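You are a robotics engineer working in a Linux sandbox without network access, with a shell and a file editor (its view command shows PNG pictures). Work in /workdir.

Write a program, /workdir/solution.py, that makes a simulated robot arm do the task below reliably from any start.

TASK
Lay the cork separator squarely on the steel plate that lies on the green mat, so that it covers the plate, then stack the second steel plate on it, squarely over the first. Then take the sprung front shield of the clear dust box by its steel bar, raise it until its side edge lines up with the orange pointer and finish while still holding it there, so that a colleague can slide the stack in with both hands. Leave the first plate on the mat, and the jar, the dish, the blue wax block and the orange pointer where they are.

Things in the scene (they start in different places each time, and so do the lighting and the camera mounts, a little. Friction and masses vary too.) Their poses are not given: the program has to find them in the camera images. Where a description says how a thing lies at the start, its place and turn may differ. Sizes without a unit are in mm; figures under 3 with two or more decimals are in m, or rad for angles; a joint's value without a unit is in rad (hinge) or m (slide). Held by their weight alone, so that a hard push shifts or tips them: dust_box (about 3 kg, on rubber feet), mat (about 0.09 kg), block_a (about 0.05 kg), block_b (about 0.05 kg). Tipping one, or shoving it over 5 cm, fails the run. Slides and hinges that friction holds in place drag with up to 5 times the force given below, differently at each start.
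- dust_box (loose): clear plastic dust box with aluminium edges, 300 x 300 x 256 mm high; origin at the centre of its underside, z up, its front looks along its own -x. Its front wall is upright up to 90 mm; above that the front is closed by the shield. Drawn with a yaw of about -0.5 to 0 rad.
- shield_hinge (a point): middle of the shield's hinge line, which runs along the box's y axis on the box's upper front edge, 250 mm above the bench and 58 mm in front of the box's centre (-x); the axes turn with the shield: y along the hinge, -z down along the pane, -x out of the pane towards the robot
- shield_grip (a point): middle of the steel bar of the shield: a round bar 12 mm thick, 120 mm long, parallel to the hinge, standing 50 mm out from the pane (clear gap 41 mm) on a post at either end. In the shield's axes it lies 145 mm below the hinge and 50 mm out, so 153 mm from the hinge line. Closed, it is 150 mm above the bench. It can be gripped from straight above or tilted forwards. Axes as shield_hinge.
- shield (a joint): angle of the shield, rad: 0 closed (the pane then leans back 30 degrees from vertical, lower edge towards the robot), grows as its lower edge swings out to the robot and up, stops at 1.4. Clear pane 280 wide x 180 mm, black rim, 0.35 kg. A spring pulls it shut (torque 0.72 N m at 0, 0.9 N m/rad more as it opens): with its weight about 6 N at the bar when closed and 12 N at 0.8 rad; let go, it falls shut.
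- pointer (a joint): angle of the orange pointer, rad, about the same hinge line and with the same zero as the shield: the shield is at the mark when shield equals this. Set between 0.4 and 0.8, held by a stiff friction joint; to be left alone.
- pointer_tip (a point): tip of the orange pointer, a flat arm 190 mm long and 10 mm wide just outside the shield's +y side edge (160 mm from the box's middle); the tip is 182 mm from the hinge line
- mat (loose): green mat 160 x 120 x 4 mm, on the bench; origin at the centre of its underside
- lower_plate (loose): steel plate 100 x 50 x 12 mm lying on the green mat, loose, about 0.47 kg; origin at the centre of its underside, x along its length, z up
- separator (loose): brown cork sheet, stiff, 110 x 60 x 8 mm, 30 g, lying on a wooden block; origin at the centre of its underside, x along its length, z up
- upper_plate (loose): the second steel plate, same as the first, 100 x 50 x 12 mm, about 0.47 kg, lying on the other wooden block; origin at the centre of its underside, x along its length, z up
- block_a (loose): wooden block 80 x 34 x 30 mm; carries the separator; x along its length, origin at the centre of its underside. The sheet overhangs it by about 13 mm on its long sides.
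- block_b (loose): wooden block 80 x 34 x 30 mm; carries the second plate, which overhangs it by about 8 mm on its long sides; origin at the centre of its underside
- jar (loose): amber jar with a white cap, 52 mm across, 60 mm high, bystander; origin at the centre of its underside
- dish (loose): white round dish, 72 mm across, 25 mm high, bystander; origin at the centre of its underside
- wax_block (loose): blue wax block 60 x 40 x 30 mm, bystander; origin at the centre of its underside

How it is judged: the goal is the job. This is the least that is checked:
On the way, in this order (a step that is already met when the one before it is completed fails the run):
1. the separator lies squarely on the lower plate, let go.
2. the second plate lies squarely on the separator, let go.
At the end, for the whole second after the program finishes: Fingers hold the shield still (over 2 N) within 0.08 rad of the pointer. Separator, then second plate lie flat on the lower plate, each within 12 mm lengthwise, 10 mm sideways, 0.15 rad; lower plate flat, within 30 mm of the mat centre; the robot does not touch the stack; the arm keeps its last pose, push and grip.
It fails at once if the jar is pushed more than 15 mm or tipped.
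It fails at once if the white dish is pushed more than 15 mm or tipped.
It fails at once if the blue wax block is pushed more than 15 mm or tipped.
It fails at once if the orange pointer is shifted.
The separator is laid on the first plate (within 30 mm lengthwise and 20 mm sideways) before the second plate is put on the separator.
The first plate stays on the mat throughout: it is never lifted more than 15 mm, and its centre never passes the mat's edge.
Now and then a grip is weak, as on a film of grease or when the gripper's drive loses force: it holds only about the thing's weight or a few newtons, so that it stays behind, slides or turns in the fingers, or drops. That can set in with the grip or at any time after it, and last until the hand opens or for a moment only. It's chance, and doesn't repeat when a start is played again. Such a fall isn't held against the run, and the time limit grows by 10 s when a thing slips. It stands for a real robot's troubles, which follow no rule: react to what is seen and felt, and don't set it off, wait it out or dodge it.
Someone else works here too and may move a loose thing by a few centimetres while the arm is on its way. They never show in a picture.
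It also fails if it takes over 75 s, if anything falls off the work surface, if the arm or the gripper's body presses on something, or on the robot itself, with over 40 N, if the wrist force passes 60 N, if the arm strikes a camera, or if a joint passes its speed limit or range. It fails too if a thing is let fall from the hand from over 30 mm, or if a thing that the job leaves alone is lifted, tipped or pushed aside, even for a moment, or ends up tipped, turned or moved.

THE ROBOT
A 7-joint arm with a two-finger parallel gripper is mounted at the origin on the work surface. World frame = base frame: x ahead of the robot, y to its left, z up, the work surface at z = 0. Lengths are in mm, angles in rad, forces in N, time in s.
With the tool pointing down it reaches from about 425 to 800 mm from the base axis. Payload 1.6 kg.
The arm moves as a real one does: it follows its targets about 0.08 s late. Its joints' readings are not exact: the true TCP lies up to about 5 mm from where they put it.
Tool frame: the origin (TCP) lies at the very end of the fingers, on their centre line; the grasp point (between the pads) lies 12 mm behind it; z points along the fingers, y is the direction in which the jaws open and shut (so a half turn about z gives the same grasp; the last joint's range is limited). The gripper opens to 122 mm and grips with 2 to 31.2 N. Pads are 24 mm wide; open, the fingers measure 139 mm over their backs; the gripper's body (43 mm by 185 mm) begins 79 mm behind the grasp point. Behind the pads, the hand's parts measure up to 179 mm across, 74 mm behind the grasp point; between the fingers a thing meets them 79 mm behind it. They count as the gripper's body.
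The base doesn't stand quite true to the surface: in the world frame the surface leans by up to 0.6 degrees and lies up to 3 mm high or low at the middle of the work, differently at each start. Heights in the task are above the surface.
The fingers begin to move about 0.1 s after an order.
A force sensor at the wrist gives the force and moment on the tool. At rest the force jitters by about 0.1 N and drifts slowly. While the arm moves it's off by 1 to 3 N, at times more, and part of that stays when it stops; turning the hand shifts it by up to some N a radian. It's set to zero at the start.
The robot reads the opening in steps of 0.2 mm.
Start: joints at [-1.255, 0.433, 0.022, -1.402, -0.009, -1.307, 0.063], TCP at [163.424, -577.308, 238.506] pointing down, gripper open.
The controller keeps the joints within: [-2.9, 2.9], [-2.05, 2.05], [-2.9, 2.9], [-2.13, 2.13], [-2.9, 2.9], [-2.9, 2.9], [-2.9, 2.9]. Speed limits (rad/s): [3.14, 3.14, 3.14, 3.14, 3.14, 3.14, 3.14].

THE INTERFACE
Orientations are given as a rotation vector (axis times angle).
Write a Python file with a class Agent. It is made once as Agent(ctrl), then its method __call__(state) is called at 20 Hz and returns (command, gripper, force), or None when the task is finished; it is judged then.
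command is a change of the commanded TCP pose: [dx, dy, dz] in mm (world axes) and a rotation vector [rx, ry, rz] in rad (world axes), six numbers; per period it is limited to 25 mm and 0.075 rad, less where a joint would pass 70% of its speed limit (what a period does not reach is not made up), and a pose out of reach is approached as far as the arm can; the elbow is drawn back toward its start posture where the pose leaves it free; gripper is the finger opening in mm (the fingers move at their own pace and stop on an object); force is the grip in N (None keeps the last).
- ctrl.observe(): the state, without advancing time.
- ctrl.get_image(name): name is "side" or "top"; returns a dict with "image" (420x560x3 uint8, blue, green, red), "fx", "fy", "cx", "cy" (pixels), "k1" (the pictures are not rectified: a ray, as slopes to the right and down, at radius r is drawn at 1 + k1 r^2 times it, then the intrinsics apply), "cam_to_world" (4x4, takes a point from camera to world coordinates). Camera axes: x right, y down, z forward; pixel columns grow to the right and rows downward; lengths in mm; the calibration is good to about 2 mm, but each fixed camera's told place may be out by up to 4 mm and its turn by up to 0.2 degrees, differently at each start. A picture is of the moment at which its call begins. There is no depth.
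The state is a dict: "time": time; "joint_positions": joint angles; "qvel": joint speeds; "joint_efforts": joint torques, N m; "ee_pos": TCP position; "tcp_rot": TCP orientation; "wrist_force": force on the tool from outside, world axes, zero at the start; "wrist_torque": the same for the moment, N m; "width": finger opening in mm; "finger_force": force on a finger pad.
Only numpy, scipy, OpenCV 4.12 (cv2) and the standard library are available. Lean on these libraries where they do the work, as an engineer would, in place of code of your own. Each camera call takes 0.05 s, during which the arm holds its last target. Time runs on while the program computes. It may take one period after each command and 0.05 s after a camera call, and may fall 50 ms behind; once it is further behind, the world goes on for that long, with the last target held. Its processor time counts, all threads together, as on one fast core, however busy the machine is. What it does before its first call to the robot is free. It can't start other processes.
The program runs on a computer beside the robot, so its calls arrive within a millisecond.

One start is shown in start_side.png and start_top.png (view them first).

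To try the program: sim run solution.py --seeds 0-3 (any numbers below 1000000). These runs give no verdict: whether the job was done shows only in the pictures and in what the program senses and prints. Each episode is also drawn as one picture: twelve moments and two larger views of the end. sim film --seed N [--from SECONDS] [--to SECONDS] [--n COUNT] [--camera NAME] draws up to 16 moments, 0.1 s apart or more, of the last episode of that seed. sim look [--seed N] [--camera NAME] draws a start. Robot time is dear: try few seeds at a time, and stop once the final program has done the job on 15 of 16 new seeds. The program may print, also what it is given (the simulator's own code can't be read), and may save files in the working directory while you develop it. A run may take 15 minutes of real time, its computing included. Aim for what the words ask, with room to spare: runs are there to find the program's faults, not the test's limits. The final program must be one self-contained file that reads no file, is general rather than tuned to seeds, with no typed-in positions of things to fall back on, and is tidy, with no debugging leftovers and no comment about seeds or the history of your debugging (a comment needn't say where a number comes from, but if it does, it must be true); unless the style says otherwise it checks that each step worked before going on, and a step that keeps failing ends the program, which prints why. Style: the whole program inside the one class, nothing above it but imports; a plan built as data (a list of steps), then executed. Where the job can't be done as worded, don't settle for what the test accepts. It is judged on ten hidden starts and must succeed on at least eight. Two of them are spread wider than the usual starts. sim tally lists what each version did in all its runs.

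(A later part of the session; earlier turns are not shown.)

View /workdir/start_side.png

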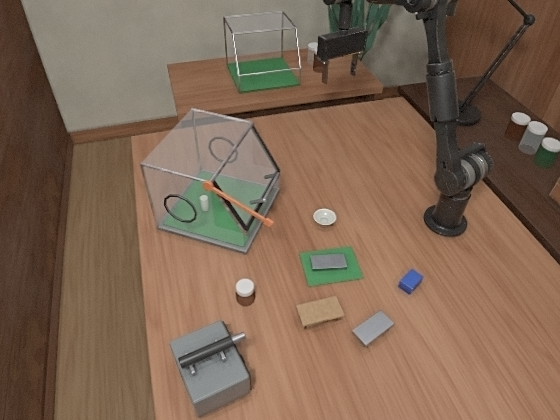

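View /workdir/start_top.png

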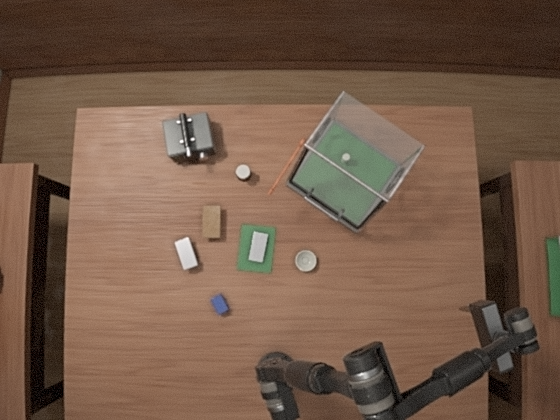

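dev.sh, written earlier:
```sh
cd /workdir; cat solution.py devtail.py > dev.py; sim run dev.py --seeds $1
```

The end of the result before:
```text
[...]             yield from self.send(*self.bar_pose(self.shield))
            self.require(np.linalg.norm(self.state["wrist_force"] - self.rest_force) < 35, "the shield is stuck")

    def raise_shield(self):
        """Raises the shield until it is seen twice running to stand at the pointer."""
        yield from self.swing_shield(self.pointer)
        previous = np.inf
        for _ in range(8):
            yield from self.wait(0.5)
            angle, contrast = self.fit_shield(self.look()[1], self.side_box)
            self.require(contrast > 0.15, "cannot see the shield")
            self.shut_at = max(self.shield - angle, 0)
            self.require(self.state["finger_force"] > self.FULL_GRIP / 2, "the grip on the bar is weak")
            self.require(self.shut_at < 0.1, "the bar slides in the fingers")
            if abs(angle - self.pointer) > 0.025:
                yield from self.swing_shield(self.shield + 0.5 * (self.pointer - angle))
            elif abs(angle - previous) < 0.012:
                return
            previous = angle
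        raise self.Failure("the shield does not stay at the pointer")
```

```bash
cd /workdir && python3 - <<'E'
from ed import *
rep("""            along, across, _ = self.offset(pose, goal)
            if score""","""            along, across = np.clip(self.offset(pose, goal)[:2], -12, 12)
            if self.grasp[2]:  # the fingers hide the ends, but have centred the piece between them
                along = 0
            if score""")
rep("[0, np.clip(across, -12, 12), 0]","[0, across, 0]")
rep("(length - 96 if grasp[2] else 0)","(0.4 * (length - 75) if grasp[2] else 0)")
rep("""            outside = np.abs(((points - pos) @ rot.as_matrix())[:, None] - centres) - halves
""","""            apart = points - pos
            outside = np.abs((apart @ rot.as_matrix())[:, None] - centres) - halves
""")
rep("np.maximum(np.hypot(*(points - pos).T[:2]) - 75, np.abs(points - pos)[:, 2] - 12)","np.maximum(np.hypot(*apart.T[:2]) - 75, np.abs(apart[:, 2]) - 12)")
save()
E
awk 'length>120' solution.py; python3 -m pyflakes solution.py 2>&1 | head; cat t6.py | head -60; python3 t6.py 2>&1 | tail -40
```

```text
from rp import *
from util import load
import time
D=[{n:d[n][0] for n in('top','side')}|{'st':d['st']} for d in load()]
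A,V,d=next(replay('592_64')); D.append(d|{'st':A.state})
for i,d in enumerate(D):
    class C:
        def get_image(s,n): return d[n]
    A=Agent(C()); A.state=d['st']; A.wait=lambda t:iter(()); list(A.survey()); out=[]
    A.pos=np.array(A.state['ee_pos']); A.rot=Rotation.from_rotvec(A.state['tcp_rot'])
    legs=[]
    def mv(p,r,**k):
        legs.append(A.clearance(A.between((A.pos,A.rot),(p,r),np.linspace(0,1,60)))); A.pos,A.rot=p,r; A.state=dict(A.state,ee_pos=p); return iter(())
    A.move=mv
    def tv(p):
        legs.clear(); t=time.time(); list(A.travel(*p)); out.append('%d:%.0f'%(len(legs),min(legs))+('(%.1fs)'%(time.time()-t) if time.time()-t>.15 else ''))
    for n in ('separator','upper_plate'):
        p=A.facing(A.poses[n],A.goal(n)[3]); t=time.time(); g=A.choose_grasp(n,p,np.empty((0,3))); t=time.time()-t
        out.append('%s %.2fs'%(np.array(g),t)); g=(*g,8); tv(A.hover_pose(p,g)); A.held=(n,110 if g[2] else 60); tv(A.hover_pose(A.goal(n),g)); A.held=None
        out.append('[%.0f]'%A.clearance([A.tool_pose(A.goal(n),g)])); tv(A.withdrawn(A.pos,A.rot,220))
    tv(A.bar_pose(0,90)); print(i,len(A.tall),*out)
p=A.facing(A.poses['separator'],A.goal('separator')[3]); G=A.goal('separator')
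for sp in (0,1.57):
 for l in np.arange(-.6,.61,.1):
  print(sp,round(l,1),[(round(A.clearance([A.tool_pose(G,(s,l,sp,8))])),round(A.clearance([A.hover_pose(G,(s,l,sp,8))])),round(A.reach_margin(*A.tool_pose(G,(s,l,sp,8))))) for s in (-24,-12,0)])
print(A.turn(G).inv().apply(A.tall[:20:3,:3]-G[:3]))
18 509 [0. 0. 0.] 0.00s 3:56 1:30 [27] 1:30 [0. 0. 0.] 0.00s 1:90 1:30 [27] 1:30 1:49
19 527 [0. 0. 0.] 0.00s 3:58 1:34 [70] 1:71 [0. 0. 0.] 0.00s 1:74 1:51 [70] 1:71 1:66
20 543 [0. 0. 0.] 0.00s 2:76 1:52 [52] 1:52 [0. 0. 0.] 0.00s 1:82 1:52 [52] 1:52 1:65
21 495 [0. 0. 0.] 0.00s 3:57 2:27 [25] 1:28 [0. 0. 0.] 0.00s 1:46 1:28 [25] 1:28 1:51
22 523 [0. 0. 0.] 0.00s 3:62 1:31 [31] 1:31 [0. 0. 0.] 0.00s 1:81 1:31 [31] 1:31 2:56
23 521 [0. 0. 0.] 0.00s 2:53 1:72 [97] 1:117 [0. 0. 0.] 0.00s 1:89 2:31 [101] 1:117 2:37
24 530 [-12.   -0.3   0. ] 0.06s 3:53 2:18 [14] 1:18 [0.   0.3  1.57] 0.06s 1:37 1:28 [27] 1:28 2:53
0 -0.6 [(19, 31, -23), (14, 27, -13), (14, 22, -3)]
0 -0.5 [(14, 26, 1), (14, 22, 12), (14, 18, 22)]
0 -0.4 [(14, 23, 27), (14, 19, 38), (14, 17, 48)]
0 -0.3 [(14, 21, 54), (14, 18, 65), (11, 11, 75)]
0 -0.2 [(14, 19, 82), (6, 7, 92), (-5, -5, 103)]
0 -0.1 [(1, 3, 109), (-9, -9, 120), (-12, -20, 131)]
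0 -0.0 [(-11, -13, 137), (-11, -21, 147), (-11, -28, 158)]
0 0.1 [(-11, -25, 164), (-12, -29, 175), (-11, -31, 186)]
0 0.2 [(-13, -31, 191), (-10, -30, 202), (-2, -22, 214)]
0 0.3 [(-8, -24, 218), (1, -16, 210), (5, -8, 199)]
0 0.4 [(-1, -11, 196), (4, -1, 185), (5, 9, 173)]
0 0.5 [(-1, 7, 172), (5, 18, 160), (5, 28, 149)]
0 0.6 [(-1, 27, 149), (5, 34, 137), (6, 36, 126)]
1.57 -0.6 [(-4, -12, 215), (-4, -12, 214), (-4, -12, 205)]
1.57 -0.5 [(9, -23, 202), (0, -23, 211), (-9, -23, 218)]
1.57 -0.4 [(-1, -31, 188), (-10, -31, 198), (-17, -31, 208)]
1.57 -0.3 [(-9, -31, 175), (-15, -31, 185), (-22, -31, 195)]
1.57 -0.2 [(-13, -29, 162), (-17, -29, 172), (-23, -29, 182)]
1.57 -0.1 [(-12, -25, 149), (-18, -25, 159), (-18, -25, 170)]
1.57 -0.0 [(-11, -16, 137), (-11, -16, 147), (-11, -16, 158)]
1.57 0.1 [(-2, 0, 126), (-2, 0, 137), (-2, 0, 148)]
1.57 0.2 [(15, 16, 116), (15, 16, 127), (15, 16, 138)]
1.57 0.3 [(31, 31, 107), (31, 31, 118), (31, 31, 129)]
1.57 0.4 [(45, 47, 99), (45, 47, 110), (45, 47, 122)]
1.57 0.5 [(58, 63, 92), (58, 63, 104), (58, 63, 116)]
1.57 0.6 [(71, 80, 87), (71, 80, 99), (71, 80, 111)]
[[  79.03 -170.87  227.86]
 [  65.75 -146.4   216.7 ]
 [  52.47 -121.92  205.55]
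 [  39.19  -97.44  194.4 ]
 [  25.91  -72.96  183.24]
 [  12.63  -48.48  172.09]
 [  -0.65  -24.    160.93]]
```

```bash
cd /workdir && python3 t6.py 2>&1 | head -19; sim run solution.py --seeds 5 2>&1 | tail
```

```text
0 551 [0. 0. 0.] 0.00s 2:56 1:73 [83] 1:86 [0. 0. 0.] 0.00s 1:132 1:73 [83] 1:86 1:66
1 557 [0. 0. 0.] 0.00s 3:60 1:127 [200] 1:201 [0. 0. 0.] 0.00s 1:85 1:21 [200] 1:201 2:66
2 520 [0. 0. 0.] 0.00s 2:80 1:146 [185] 1:199 [0. 0. 0.] 0.00s 1:226 1:161 [187] 1:199 1:54
3 531 [ 0.  -0.1  0. ] 0.00s 2:62 1:33 [33] 1:33 [-7.  0.  0.] 0.00s 1:82 1:25 [25] 1:25 1:51
4 555 [ 0.  -0.5  0. ] 0.03s 3:49 1:34 [24] 1:50 [-14.   -0.4   0. ] 0.04s 1:125 1:34 [22] 1:48 1:66
5 567 [0. 0. 0.] 0.00s 3:56 1:75 [80] 1:81 [0. 0. 0.] 0.00s 1:44 1:31 [80] 1:81 2:62
6 523 [ 0.  -0.1  0. ] 0.00s 4:29(0.2s) 1:29 [114] 1:117 [0. 0. 0.] 0.00s 1:102 1:76 [96] 1:99 1:66
7 515 [0. 0. 0.] 0.00s 3:59 1:79 [139] 1:134 [0. 0. 0.] 0.00s 1:122 1:49 [137] 1:134 2:32
8 544 [0. 0. 0.] 0.00s 3:46 1:34 [199] 1:199 [0. 0. 0.] 0.00s 1:231 1:180 [199] 1:199 2:56
9 547 [0. 0. 0.] 0.00s 3:49 1:52 [82] 1:81 [0. 0. 0.] 0.00s 1:125 1:81 [81] 1:81 2:43
10 526 [0. 0. 0.] 0.00s 2:33 1:99 [183] 1:183 [0. 0. 0.] 0.00s 1:228 1:183 [183] 1:183 1:43
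11 543 [0. 0. 0.] 0.00s 2:53 1:50 [252] 1:256 [0. 0. 0.] 0.00s 1:195 1:158 [252] 1:256 1:66
12 529 [12.   0.1  0. ] 0.03s 3:55 2:18(0.4s) [19] 1:21 [14.   0.1  0. ] 0.04s 1:46 2:18(0.4s) [18] 1:20 1:62
13 542 [0. 0. 0.] 0.00s 3:57 1:60 [97] 1:99 [0. 0. 0.] 0.00s 1:85 1:55 [97] 1:99 1:66
14 543 [0. 0. 0.] 0.00s 2:49 1:65 [67] 1:65 [0. 0. 0.] 0.00s 1:106 1:65 [65] 1:65 2:37
15 516 [0. 0. 0.] 0.00s 3:57 1:76 [142] 1:144 [0. 0. 0.] 0.00s 1:173 1:111 [142] 1:144 1:66
16 521 [0. 0. 0.] 0.00s 2:48 1:63 [60] 1:63 [0. 0. 0.] 0.00s 1:83 1:63 [62] 1:63 1:47
17 551 [0. 0. 0.] 0.00s 2:33 1:40 [85] 1:87 [0. 0. 0.] 0.00s 1:144 1:87 [85] 1:87 2:64
18 509 [0. 0. 0.] 0.00s 3:56 1:30 [27] 1:30 [0. 0. 0.] 0.00s 1:90 1:30 [27] 1:30 1:49
seed 5: ran (63.08 s, 2.08 s of it while the program computed)
  peaks (forces smoothed over 0.04 s; joint_speed as a share of its limit): {'wrist_N': 9.37, 'joint_speed': 0.62}
  printed:
    30.8 s, pick plate: the upper_plate slipped out of the fingers
    The stack is built and the shield is held at the pointer.
seed 5 drawn, picture: /workdir/pics/film_67_5.png
1 run
```

```bash
cd /workdir && sim film --seed 5 --from 27 --to 31.5 --n 12 --camera side; cat devtail.py; cat tr.py; ls -t logs | head -4
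```

```text
picture: /workdir/pics/part_3_5.png


import pickle, os, time
np.set_printoptions(precision=2, suppress=True, linewidth=200)
Base = Agent
class Agent(Base):
    def __init__(s, ctrl):
        s.L=[]; s.I=[]; s.depth=0
        class C:
            def get_image(_, n):
                d=ctrl.get_image(n); s.I.append((s.state,n,d)); return d
        super().__init__(C())
        def wrap(n,f):
            def g(*a):
                print('%.1f >> %s'%(s.state['time'],n), 'hs',s.hand_shift); s.step=n
                yield from f(*a)
            return g
        s.plan=[(n,wrap(n,f),*r) for n,f,*r in s.plan]
    def __call__(s, st):
        o=super().__call__(st); o=s.inject(o,st); s.L.append((st,s.pos,s.step,s.opening))
        if o is None or len(s.L)%100==0:
            tag='%d_%d'%tuple(s.poses.get('mat0',s.poses['mat'])[:2]) if not hasattr(s,'tag') else s.tag; s.tag=tag
            if o is None or st['time']>68:
                pickle.dump((s.L,s.I,s.poses,s.camera_shift,s.hand_shift),open(f'/workdir/logs/{tag}.pkl','wb')); print('log',tag)
        return o
    def refine(s,v,name,start,*a):
        r=super().refine(v,name,start,*a)
        if not s.depth and len(a)==0 or (a and len(a[0])==6): print('     %.1f refine'%s.state['time'],name,r[0],'d',s.offset(r[0],start),'score %.2f seen %.2f'%r[1:])
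        return r
    def find(s,v,name,c,*a,**k):
        s.depth+=1; r=super().find(v,name,c,*a,**k); s.depth-=1
        if name!='mat': print('     %.1f find'%s.state['time'],name,r[0][:4],'d',s.offset(r[0],c) if len(c)==6 else '','score %.2f seen %.2f'%r[1:])
        return r
    def fit_shield(s,*a):
        r=super().fit_shield(*a); print('     shield %.3f c %.2f ptr %.3f cmd %.3f'%(*r,s.pointer,s.shield),'F',s.state['wrist_force']-s.rest_force,s.hand_shift); return r
    def fit_box(s,*a):
        r=super().fit_box(*a)
        if s.step!='survey': print('     box',r[0][:4],round(r[1],2),s.poses['box'][:4])
        return r
    def choose_grasp(s,*a):
        r=super().choose_grasp(*a)
        if any(r): print('     grasp',r)
        return r

    def inject(s,o,st):
        if o is None or 'mat' not in s.poses: return o
        if not hasattr(s,'fault'):
            s.fault=next((v for k,v in FAULTS.items() if np.hypot(*(s.poses['mat'][:2]-k))<4),None); s.f0=None; s.done=False
            print('FAULT',s.fault)
        if s.fault is None or s.done: return o
        kind,name,arg=s.fault
        if kind=='belief':
            if s.step==arg:
                for n in name.split(): s.poses[n]=s.poses[n]+[22,-24,0,.2 if n!='box' else .05,0,0]
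                s.done=True
            return o
        if s.held and s.held[0]==name and s.f0 is None:
            if name=='bar': go=s.shield>arg
            elif arg=='start': go=True
            elif arg=='lift': go=st['ee_pos'][2]>60
            else: go=np.hypot(*(st['ee_pos'][:2]-s.poses['lower_plate'][:2]))<arg
            if go: s.f0=st['time']; print('%.1f INJECT'%s.f0)
        if s.f0 is not None:
            if not s.held or (kind=='drop' and st['time']>s.f0+.5): s.done=True; return o
            if kind=='weak': return o[0],o[1],2
            return o[0],(s.held[1]+6 if st['time']<s.f0+.3 else 0),o[2]
        return o
import pickle,sys,numpy as np
np.set_printoptions(precision=1,suppress=True,linewidth=200)
L=pickle.load(open(f'logs/{sys.argv[1]}.pkl','rb'))[0]
for st,p,step,o in L[::int(sys.argv[4]) if len(sys.argv)>4 else 1]:
    if float(sys.argv[2])<=st['time']<=float(sys.argv[3]): print('%.2f'%st['time'],st['ee_pos'],st['ee_pos']-p,'F',st['wrist_force'],'M %.2f %.2f %.2f'%tuple(st['wrist_torque']),'w %.1f/%d ff %.1f'%(st['width'],o,st['finger_force']))
615_84.pkl
592_64.pkl
507_-5.pkl
474_71.pkl
```

View /workdir/pics/part_3_5.png

View /workdir/pics/film_67_5.png

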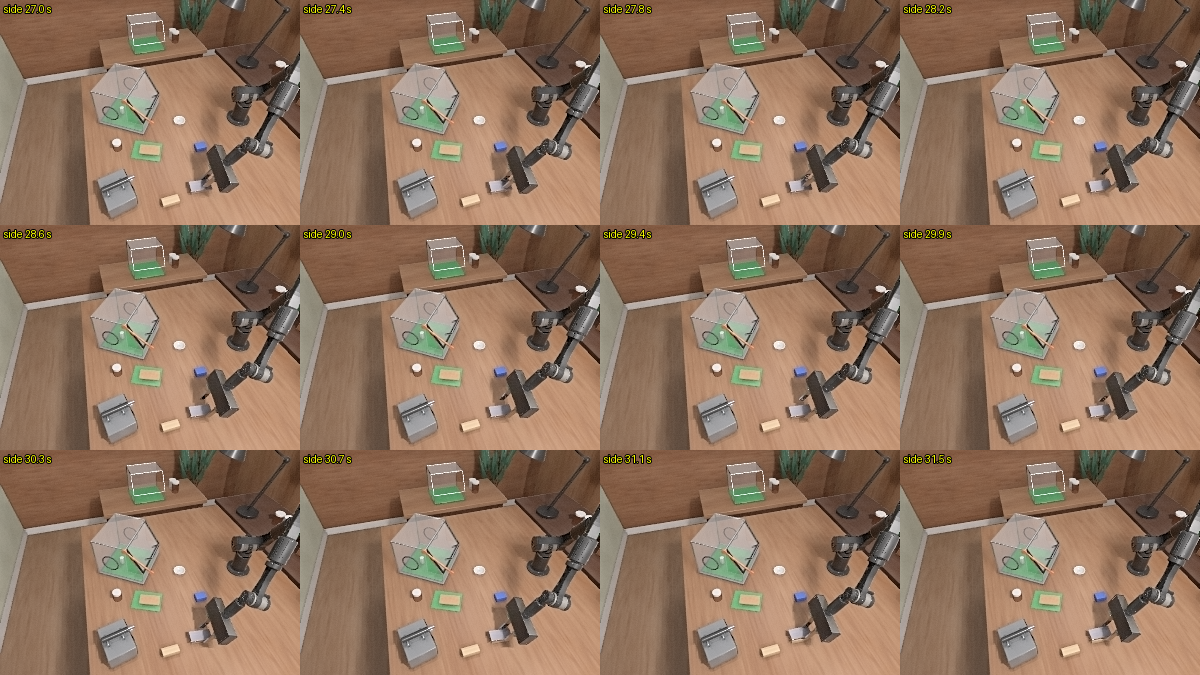

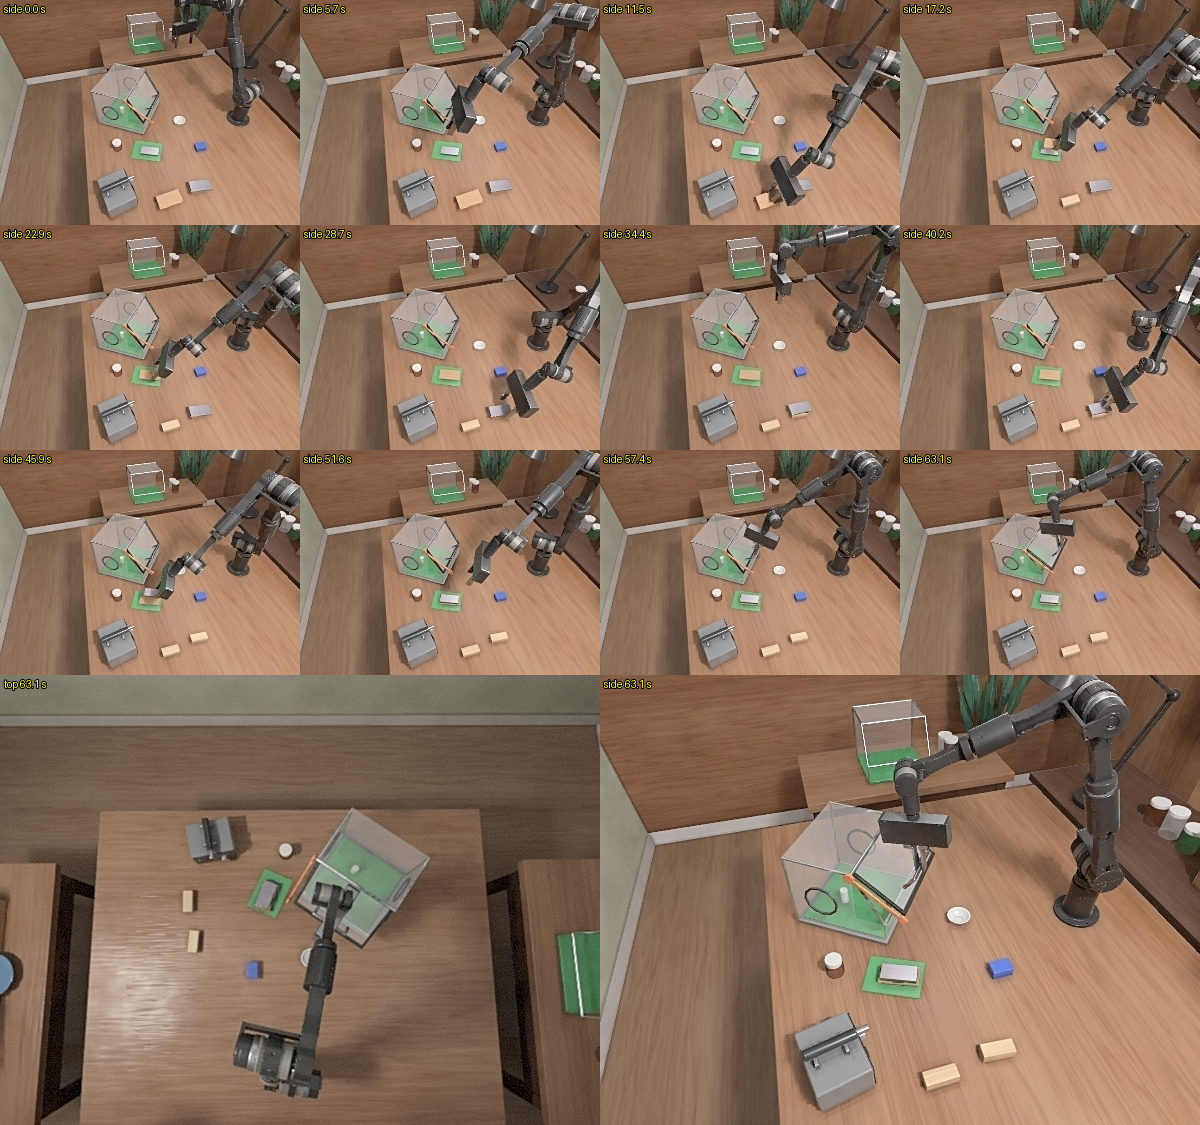

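```bash
cd /workdir && cp logs/615_84.pkl logs/old5.pkl; sh dev.sh 5 "" 2>&1 | grep -v "grasp\|refine" | tail -32; python3 tr.py 615_84 28.3 31.3 2
```

```text
seed 5: ran (50.09 s, 1.44 s of it while the program computed)
  peaks (forces smoothed over 0.04 s; joint_speed as a share of its limit): {'wrist_N': 10.81, 'joint_speed': 0.62}
  printed:
    0.0 >> survey hs [0. 0. 0.]
         0.1 find lower_plate [603.32  96.4   16.    -0.41] d [-16.46   5.59   0.03] score 1.10 seen 1.00
         0.1 find separator [589.11 386.5   38.     0.06] d [-153.7   261.56    0.5 ] score 1.41 seen 1.00
         0.1 find upper_plate [429.84 366.81  42.    -0.14] d [-289.14  175.47    0.3 ] score 1.28 seen 1.00
    0.1 >> pick separator hs [0. 0. 0.]
    FAULT None
    15.1 >> lay separator hs [ 0.    0.   -5.24]
         19.9 find separator [606.69  92.59  24.    -0.41] d [ 4.61 -2.16 -0.  ] score 1.22 seen 0.40
         22.1 find separator [603.93  97.55  24.    -0.41] d [ 0.11  1.29 -0.  ] score 1.21 seen 0.50
    23.2 >> check separator hs [-0.86 -1.98 -5.24]
         24.2 find separator [602.93  95.31  24.    -0.38] d [ 0.08 -1.16  0.03] score 1.10 seen 1.00
         24.2 find lower_plate [588.32 108.4   16.    -0.42] d [-18.54   5.04  -0.01] score 0.00 seen 0.00
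    24.2 >> pick plate hs [-0.86 -1.98 -5.24]
    31.3 >> lay plate hs [-0.86 -1.98 -4.65]
         36.5 find upper_plate [603.73  98.25  36.    -0.41] d [-0.35  1.87 -0.  ] score 1.25 seen 0.50
    37.6 >> check plate hs [-0.86 -1.98 -4.65]
         38.6 find upper_plate [604.41  97.58  36.    -0.4 ] d [0.54 1.52 0.01] score 1.13 seen 1.00
    38.6 >> grip bar hs [-0.86 -1.98 -4.65]
         box [ 645.95 -238.1     0.     -0.6 ] 2.44 [ 645.95 -238.1     0.     -0.6 ]
    44.8 >> raise shield hs [-1.16 -1.77 -4.76]
         shield 0.370 c 0.71 ptr 0.414 cmd 0.414 F [ 6.74 -3.48 -6.15] [-3.73  0.   -6.08]
         shield 0.405 c 0.65 ptr 0.414 cmd 0.435 F [ 4.97 -2.84 -7.75] [-4.48  0.53 -6.35]
         shield 0.415 c 0.62 ptr 0.414 cmd 0.435 F [ 2.6  -2.35 -9.2 ] [-4.48  0.53 -6.35]
    The stack is built and the shield is held at the pointer.
    log 615_84
seed 5 drawn, picture: /workdir/pics/film_68_5.png
1 run
28.34 [416.4 368.2  64.5] [-0.4 -2.6  0.4] F [-3.5 -2.2 -1.8] M -0.15 0.48 0.11 w 77.4/78 ff 0.0
28.44 [416.5 368.3  64.7] [-0.3 -2.5  0.9] F [-3.7 -2.3 -1.6] M -0.16 0.47 0.11 w 77.9/78 ff 0.0
28.64 [416.6 368.4  64.8] [-0.2 -2.4  3.2] F [-4.  -2.1 -1.5] M -0.17 0.48 0.10 w 78.1/78 ff 0.0
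28.74 [417.3 369.7  64.9] [ 0.5 -1.1  3.5] F [-4.1 -2.  -1.7] M -0.15 0.46 0.08 w 78.1/78 ff 0.0
28.84 [417.5 370.1  64.8] [ 0.6 -0.6  3.4] F [-3.7 -2.4 -1.6] M -0.16 0.46 0.10 w 78.1/78 ff 0.0
28.94 [417.6 370.2  64.7] [ 0.7 -0.5  3.4] F [-3.7 -2.2 -1.8] M -0.15 0.47 0.10 w 78.1/78 ff 0.0
29.04 [417.6 370.4  64.7] [ 0.8 -0.4  3.3] F [-3.8 -2.2 -1.7] M -0.15 0.47 0.12 w 78.1/78 ff 0.0
29.14 [417.7 370.4  64.6] [ 0.8 -0.4  4.3] F [-3.6 -2.4 -1.6] M -0.17 0.48 0.12 w 78.1/78 ff 0.0
29.24 [417.7 370.3  63.9] [ 0.8 -0.5  6.2] F [-3.7 -1.8 -1.3] M -0.16 0.44 0.12 w 78.1/78 ff 0.0
29.34 [417.1 369.6  60.6] [ 0.3 -1.1  5.8] F [-4.1 -2.4 -1.4] M -0.14 0.49 0.11 w 78.1/78 ff 0.0
29.44 [416.9 369.1  56.9] [ 0.  -1.7  4.5] F [-4.  -2.  -1.7] M -0.17 0.47 0.10 w 78.1/78 ff 0.0
29.54 [416.8 368.8  53.9] [-0.1 -2.   3.5] F [-3.6 -2.4 -1.9] M -0.17 0.46 0.12 w 78.1/78 ff 0.0
29.64 [416.8 368.7  51.7] [-0.1 -2.1  3.3] F [-4.  -2.1 -1.5] M -0.16 0.47 0.12 w 78.1/78 ff 0.0
29.74 [416.8 368.6  49.6] [-0.1 -2.2  3.2] F [-4.3 -2.2 -1.6] M -0.17 0.47 0.11 w 78.1/78 ff 0.0
29.84 [416.8 368.5  47.5] [-0.1 -2.2  3.1] F [-4.  -2.4 -1.3] M -0.15 0.48 0.12 w 78.1/78 ff 0.0
29.94 [416.7 368.5  45.5] [-0.1 -2.2  3.1] F [-3.8 -2.3 -1.2] M -0.16 0.44 0.10 w 78.1/78 ff 0.0
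30.04 [416.7 368.5  43.5] [-0.1 -2.2  2.1] F [-3.6 -2.2 -1.5] M -0.13 0.45 0.10 w 78.1/78 ff 0.0
30.14 [416.5 368.4  42. ] [-0.3 -2.4  0.6] F [-3.8 -2.3 -1.8] M -0.15 0.47 0.11 w 78.1/78 ff 0.0
30.24 [416.8 368.5  42.1] [-0.1 -2.3  0.7] F [-3.5 -2.2 -1.5] M -0.16 0.46 0.11 w 78.1/0 ff 0.0
30.34 [416.8 368.5  42.1] [-0.1 -2.2  0.7] F [-3.7 -1.9 -1.7] M -0.13 0.47 0.12 w 73.8/0 ff 0.0
30.44 [416.7 368.5  42. ] [-0.1 -2.3  0.6] F [-3.6 -2.1 -1.4] M -0.12 0.46 0.11 w 56.8/0 ff 0.0
30.54 [416.9 369.9  42.1] [ 0.1 -0.9  0.5] F [-3.2 -1.7 -2.4] M -0.07 0.45 0.16 w 49.4/0 ff 31.0
30.64 [416.9 369.9  42.1] [ 1.1 -1.1 -1.9] F [-3.3 -1.8 -2. ] M -0.05 0.45 0.15 w 49.4/0 ff 31.0
30.74 [416.6 369.4  42.1] [ 3.5 -1.9 -8.5] F [-2.4 -0.8 -2.6] M 0.09 0.40 0.19 w 49.4/0 ff 31.0
30.84 [412.2 364.2  44.1] [  3.3  -7.8 -16.3] F [-3.4 -2.2 -6.7] M -0.05 0.90 0.13 w 49.4/0 ff 30.9
30.94 [409.5 362.9  52.9] [  5.   -9.7 -18.2] F [-3.5 -1.6 -6.7] M -0.02 0.82 0.14 w 49.4/0 ff 30.9
31.04 [403.5 363.8  64.6] [  2.5  -9.3 -15.1] F [-4.3 -2.7 -5.9] M -0.13 0.89 0.08 w 49.4/0 ff 30.9
31.14 [398.4 368.4  75.5] [-0.8 -4.9 -8.7] F [-3.8 -1.8 -4.9] M -0.09 0.83 0.11 w 49.4/0 ff 30.9
31.24 [395.  374.1  82.8] [-3.8  0.8 -2.2] F [-4.8 -1.6 -5.4] M 0.09 0.95 0.17 w 49.4/0 ff 30.9
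```

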